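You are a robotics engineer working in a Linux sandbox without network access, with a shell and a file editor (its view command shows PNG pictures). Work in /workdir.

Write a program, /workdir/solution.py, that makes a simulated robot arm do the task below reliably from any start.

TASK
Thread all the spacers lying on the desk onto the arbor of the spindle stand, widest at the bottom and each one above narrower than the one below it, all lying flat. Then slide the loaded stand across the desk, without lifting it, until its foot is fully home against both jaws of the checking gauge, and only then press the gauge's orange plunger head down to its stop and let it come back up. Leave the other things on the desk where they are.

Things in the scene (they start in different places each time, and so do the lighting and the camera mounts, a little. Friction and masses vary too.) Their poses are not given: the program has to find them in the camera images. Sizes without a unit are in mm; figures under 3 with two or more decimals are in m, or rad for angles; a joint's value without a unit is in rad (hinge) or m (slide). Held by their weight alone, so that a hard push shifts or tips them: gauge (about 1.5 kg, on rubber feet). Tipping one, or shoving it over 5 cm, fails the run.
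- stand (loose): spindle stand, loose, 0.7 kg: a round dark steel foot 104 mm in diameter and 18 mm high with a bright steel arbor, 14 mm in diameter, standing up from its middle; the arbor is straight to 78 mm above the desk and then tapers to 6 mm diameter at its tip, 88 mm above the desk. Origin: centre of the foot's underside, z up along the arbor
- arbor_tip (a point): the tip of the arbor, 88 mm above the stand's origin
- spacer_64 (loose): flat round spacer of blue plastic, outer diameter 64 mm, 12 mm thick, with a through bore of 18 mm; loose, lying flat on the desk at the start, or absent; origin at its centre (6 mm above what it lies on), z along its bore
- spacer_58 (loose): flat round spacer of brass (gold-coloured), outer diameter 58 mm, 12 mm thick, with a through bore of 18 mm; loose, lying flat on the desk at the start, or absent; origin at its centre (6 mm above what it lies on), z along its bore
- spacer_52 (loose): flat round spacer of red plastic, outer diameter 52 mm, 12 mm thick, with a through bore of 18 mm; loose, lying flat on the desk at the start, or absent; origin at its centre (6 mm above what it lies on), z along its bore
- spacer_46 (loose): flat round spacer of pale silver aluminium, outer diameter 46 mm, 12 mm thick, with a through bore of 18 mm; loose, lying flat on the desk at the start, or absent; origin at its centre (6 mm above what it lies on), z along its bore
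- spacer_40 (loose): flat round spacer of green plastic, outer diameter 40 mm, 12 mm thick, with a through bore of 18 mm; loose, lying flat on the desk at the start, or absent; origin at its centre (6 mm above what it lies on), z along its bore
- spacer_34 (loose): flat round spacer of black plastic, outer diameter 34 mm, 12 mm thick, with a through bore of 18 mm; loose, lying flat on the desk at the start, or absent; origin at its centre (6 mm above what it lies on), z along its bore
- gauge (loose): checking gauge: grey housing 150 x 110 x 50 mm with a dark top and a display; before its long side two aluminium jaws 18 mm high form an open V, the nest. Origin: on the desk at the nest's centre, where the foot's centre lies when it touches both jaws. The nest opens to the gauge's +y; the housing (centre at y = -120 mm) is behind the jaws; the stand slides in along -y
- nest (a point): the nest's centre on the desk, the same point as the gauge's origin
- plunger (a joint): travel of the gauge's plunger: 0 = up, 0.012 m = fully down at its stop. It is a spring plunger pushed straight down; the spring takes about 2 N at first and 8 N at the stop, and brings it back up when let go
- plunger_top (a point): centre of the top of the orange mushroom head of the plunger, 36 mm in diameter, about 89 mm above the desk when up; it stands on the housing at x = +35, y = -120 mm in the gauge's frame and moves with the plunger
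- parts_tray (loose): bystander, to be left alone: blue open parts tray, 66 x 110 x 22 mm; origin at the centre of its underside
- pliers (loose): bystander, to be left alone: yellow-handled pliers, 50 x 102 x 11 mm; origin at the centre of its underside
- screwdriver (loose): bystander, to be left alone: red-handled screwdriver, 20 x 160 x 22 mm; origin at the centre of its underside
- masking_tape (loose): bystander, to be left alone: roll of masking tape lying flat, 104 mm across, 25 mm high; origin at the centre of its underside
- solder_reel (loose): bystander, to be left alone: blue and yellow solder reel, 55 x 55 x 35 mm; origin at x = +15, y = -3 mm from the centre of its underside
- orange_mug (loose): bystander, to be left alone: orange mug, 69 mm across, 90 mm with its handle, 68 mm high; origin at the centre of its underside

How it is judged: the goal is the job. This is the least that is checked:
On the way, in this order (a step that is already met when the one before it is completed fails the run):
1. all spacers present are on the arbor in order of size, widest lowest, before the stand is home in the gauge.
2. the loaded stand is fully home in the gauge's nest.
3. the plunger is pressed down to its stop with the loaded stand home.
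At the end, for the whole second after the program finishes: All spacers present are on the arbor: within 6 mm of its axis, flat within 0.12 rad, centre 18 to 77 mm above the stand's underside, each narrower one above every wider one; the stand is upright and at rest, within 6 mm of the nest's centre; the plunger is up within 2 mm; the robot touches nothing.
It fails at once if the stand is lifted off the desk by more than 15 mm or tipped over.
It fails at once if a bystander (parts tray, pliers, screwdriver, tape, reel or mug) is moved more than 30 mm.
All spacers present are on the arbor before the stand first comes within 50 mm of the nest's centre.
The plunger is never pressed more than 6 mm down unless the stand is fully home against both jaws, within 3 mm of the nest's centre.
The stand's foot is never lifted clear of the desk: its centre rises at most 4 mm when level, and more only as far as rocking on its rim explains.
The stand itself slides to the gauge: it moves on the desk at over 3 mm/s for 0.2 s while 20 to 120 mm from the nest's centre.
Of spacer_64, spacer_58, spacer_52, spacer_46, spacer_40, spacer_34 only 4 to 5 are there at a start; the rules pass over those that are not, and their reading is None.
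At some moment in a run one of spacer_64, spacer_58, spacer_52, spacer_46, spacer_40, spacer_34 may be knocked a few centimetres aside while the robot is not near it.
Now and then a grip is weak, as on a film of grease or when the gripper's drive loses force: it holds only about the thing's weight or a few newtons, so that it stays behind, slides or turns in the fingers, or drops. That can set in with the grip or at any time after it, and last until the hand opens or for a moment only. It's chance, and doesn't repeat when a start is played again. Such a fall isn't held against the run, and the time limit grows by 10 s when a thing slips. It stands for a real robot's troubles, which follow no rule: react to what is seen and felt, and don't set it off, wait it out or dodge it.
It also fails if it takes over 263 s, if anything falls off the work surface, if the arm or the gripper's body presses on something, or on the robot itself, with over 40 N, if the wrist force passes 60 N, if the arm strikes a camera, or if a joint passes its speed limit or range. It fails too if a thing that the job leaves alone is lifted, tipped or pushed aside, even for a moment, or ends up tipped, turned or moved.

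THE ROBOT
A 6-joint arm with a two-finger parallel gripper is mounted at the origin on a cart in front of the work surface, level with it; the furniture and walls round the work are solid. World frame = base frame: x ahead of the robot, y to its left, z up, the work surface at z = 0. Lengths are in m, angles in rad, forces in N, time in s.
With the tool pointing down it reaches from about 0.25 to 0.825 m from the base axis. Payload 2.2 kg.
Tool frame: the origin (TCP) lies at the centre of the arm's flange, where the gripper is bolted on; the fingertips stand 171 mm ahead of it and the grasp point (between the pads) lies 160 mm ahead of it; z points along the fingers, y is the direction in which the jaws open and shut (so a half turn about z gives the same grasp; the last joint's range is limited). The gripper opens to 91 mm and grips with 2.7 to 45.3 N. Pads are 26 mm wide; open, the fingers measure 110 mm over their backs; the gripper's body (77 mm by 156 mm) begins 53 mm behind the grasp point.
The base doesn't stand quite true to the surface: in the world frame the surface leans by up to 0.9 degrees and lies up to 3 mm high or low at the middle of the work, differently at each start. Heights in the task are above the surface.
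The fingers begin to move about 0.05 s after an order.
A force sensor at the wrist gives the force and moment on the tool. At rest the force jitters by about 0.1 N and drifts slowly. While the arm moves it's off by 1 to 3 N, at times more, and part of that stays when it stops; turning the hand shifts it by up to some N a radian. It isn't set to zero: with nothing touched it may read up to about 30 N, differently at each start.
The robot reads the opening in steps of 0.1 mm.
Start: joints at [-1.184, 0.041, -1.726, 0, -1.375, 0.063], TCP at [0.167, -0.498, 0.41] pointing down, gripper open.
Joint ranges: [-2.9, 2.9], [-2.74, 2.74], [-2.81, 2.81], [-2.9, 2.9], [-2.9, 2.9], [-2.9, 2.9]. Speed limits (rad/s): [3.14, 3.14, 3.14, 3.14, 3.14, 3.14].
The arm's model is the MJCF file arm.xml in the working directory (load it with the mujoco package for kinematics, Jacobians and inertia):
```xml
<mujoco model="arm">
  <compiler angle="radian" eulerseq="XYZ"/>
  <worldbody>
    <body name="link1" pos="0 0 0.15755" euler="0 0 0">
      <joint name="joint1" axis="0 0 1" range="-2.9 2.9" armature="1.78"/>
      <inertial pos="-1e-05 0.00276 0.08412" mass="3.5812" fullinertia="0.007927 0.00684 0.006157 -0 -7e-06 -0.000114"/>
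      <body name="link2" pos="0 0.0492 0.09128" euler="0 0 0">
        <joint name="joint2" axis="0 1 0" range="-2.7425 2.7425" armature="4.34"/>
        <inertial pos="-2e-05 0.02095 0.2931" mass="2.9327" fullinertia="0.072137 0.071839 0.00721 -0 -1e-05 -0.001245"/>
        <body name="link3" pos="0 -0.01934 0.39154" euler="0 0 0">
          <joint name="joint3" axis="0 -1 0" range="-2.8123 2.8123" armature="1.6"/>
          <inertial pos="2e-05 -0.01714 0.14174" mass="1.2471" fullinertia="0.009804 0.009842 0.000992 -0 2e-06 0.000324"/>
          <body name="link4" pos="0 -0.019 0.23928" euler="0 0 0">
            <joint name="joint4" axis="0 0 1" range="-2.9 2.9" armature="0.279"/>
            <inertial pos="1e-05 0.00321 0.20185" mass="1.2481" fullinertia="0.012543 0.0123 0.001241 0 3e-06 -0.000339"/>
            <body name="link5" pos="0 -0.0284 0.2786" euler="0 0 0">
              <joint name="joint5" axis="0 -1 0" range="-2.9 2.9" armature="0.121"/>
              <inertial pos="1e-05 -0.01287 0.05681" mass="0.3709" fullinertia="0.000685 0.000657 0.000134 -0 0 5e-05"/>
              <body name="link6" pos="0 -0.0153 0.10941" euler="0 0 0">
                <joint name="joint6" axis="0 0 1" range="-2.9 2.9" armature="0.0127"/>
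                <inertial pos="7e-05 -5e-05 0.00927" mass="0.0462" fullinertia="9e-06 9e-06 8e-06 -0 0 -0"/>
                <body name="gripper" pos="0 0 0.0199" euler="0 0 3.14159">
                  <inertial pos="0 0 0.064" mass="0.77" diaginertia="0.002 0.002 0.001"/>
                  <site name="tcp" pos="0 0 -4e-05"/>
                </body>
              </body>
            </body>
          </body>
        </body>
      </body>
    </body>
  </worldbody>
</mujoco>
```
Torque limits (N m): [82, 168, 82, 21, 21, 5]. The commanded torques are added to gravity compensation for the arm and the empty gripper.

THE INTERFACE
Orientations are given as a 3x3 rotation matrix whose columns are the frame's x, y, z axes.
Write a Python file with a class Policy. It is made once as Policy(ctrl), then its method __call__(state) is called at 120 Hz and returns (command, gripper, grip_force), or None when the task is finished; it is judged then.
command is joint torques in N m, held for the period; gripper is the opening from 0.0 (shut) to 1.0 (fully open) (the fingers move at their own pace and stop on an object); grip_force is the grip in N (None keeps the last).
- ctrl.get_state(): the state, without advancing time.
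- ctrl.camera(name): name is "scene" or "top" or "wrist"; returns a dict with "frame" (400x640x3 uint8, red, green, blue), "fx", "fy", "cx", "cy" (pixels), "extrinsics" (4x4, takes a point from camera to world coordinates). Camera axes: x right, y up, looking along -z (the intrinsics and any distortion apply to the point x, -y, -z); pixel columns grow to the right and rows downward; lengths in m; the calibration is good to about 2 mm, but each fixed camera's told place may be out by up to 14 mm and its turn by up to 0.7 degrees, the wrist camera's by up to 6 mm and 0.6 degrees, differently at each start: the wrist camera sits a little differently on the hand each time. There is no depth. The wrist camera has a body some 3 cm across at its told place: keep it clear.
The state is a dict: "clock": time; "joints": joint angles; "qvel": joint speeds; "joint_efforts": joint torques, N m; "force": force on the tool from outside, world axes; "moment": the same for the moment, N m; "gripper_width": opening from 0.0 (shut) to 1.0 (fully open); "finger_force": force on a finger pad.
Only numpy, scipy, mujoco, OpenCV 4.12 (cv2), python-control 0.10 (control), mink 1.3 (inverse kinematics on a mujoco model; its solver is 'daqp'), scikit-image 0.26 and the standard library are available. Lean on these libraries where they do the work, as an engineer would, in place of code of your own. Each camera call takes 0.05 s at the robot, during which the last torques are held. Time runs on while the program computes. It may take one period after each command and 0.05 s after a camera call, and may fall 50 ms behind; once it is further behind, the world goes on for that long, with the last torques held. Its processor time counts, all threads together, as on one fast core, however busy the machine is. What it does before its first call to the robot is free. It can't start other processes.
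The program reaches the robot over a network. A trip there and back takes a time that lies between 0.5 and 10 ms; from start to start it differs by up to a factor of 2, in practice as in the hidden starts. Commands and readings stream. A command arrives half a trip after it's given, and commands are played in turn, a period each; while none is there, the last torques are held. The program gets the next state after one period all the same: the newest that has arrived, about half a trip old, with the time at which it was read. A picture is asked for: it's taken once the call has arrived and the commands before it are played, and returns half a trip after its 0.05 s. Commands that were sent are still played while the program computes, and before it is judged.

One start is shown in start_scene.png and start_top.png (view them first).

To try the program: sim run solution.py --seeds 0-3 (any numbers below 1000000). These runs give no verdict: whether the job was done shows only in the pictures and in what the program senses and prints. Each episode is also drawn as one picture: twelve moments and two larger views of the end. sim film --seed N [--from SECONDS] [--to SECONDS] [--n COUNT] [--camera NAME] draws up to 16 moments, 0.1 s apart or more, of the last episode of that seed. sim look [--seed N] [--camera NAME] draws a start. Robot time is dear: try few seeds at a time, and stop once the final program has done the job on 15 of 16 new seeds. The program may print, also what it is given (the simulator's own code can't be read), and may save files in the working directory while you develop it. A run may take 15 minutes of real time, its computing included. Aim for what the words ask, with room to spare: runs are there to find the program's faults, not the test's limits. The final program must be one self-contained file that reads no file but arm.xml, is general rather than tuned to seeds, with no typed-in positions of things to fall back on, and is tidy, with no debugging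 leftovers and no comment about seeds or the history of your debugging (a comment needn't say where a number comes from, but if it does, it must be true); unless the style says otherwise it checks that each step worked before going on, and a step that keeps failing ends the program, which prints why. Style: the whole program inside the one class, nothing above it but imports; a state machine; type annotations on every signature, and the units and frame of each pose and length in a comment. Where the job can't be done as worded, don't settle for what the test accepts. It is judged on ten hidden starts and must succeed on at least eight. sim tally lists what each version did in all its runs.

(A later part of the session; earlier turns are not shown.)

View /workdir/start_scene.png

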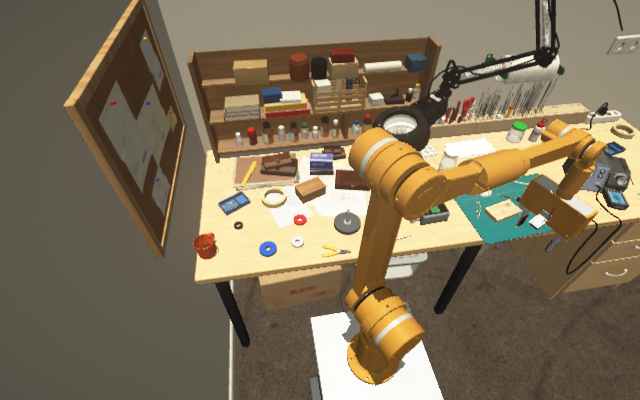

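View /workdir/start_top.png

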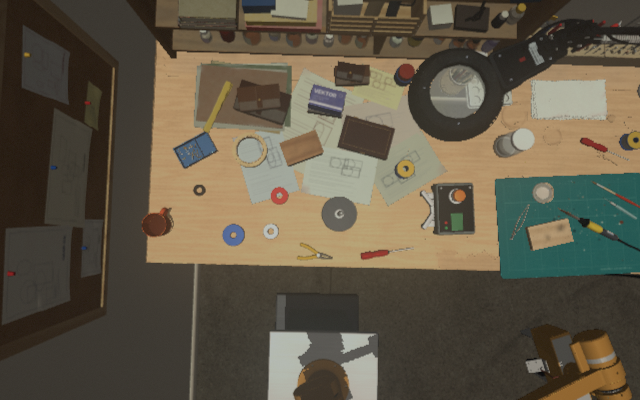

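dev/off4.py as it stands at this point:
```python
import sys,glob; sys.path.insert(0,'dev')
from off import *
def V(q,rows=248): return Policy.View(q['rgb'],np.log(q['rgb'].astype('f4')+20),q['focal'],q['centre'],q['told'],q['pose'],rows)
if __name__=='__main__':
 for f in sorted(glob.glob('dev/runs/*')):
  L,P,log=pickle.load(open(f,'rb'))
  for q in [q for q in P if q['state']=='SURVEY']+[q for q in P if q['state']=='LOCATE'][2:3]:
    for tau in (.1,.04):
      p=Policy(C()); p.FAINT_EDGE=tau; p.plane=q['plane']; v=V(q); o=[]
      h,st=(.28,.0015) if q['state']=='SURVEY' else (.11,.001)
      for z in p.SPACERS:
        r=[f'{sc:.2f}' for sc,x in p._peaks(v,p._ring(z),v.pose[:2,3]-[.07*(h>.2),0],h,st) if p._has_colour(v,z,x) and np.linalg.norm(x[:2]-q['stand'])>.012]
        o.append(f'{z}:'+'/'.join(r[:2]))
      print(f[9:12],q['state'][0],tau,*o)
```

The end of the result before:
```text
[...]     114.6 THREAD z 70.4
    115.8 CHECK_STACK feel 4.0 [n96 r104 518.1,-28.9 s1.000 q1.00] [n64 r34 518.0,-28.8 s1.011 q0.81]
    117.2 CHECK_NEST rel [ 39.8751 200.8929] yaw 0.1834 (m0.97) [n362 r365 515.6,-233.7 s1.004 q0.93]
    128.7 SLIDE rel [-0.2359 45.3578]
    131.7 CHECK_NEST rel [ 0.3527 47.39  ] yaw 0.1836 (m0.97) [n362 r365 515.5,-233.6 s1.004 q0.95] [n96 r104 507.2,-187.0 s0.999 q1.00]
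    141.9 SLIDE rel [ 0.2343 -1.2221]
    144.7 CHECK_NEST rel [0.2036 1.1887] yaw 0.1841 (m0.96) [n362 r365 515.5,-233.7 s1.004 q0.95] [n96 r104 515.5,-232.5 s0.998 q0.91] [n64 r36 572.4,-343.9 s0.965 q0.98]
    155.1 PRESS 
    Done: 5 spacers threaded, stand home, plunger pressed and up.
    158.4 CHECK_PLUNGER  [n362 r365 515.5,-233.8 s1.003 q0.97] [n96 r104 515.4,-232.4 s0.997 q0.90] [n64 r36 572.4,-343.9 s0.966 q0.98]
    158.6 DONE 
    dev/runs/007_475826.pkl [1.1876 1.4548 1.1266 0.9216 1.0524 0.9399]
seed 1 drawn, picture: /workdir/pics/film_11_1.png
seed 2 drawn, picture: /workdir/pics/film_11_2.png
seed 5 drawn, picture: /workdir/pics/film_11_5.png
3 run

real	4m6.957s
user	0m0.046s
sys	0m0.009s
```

```bash
cd /workdir; cat > dev/off5.py <<'E'
import sys,glob; sys.path.insert(0,'dev')
from off4 import *
rows=[]
for n in (5,6,1):
  L,P,log=pickle.load(open(glob.glob(f'dev/runs/{n:03d}*')[0],'rb')); Q=[q for q in P if q['state'] in('CHECK_NEST','CHECK_PLUNGER')]; ims=[]
  for q in (Q[0],Q[-1]):
    p=Policy(C()); p.plane=q['plane']; v=V(q); f=p._fit(v,p.gauge_outline,Q[-1]['gauge']); r=.00013
    X,Y=np.meshgrid(np.arange(-.06,.06,r),np.arange(-.005,-.075,-r))
    pts=p._placed(np.c_[X.ravel(),Y.ravel(),X.ravel()*0+.018],f.pose,f.scale).reshape(*X.shape,3)
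    im=cv2.remap(v.rgb,v.project(pts).astype('f4'),None,cv2.INTER_CUBIC)[...,::-1].copy()
    for o in p.gauge_outline[p.gauge_outline[:,2]<.03]: cv2.circle(im,(int((o[0]+.06)/r),int((-.005-o[1])/r)),2,(255,0,255),-1)
    ims.append(im)
  rows.append(np.hstack(ims))
cv2.imwrite('m.png',np.vstack(rows))
E
python dev/off5.py
```

View /workdir/m.png

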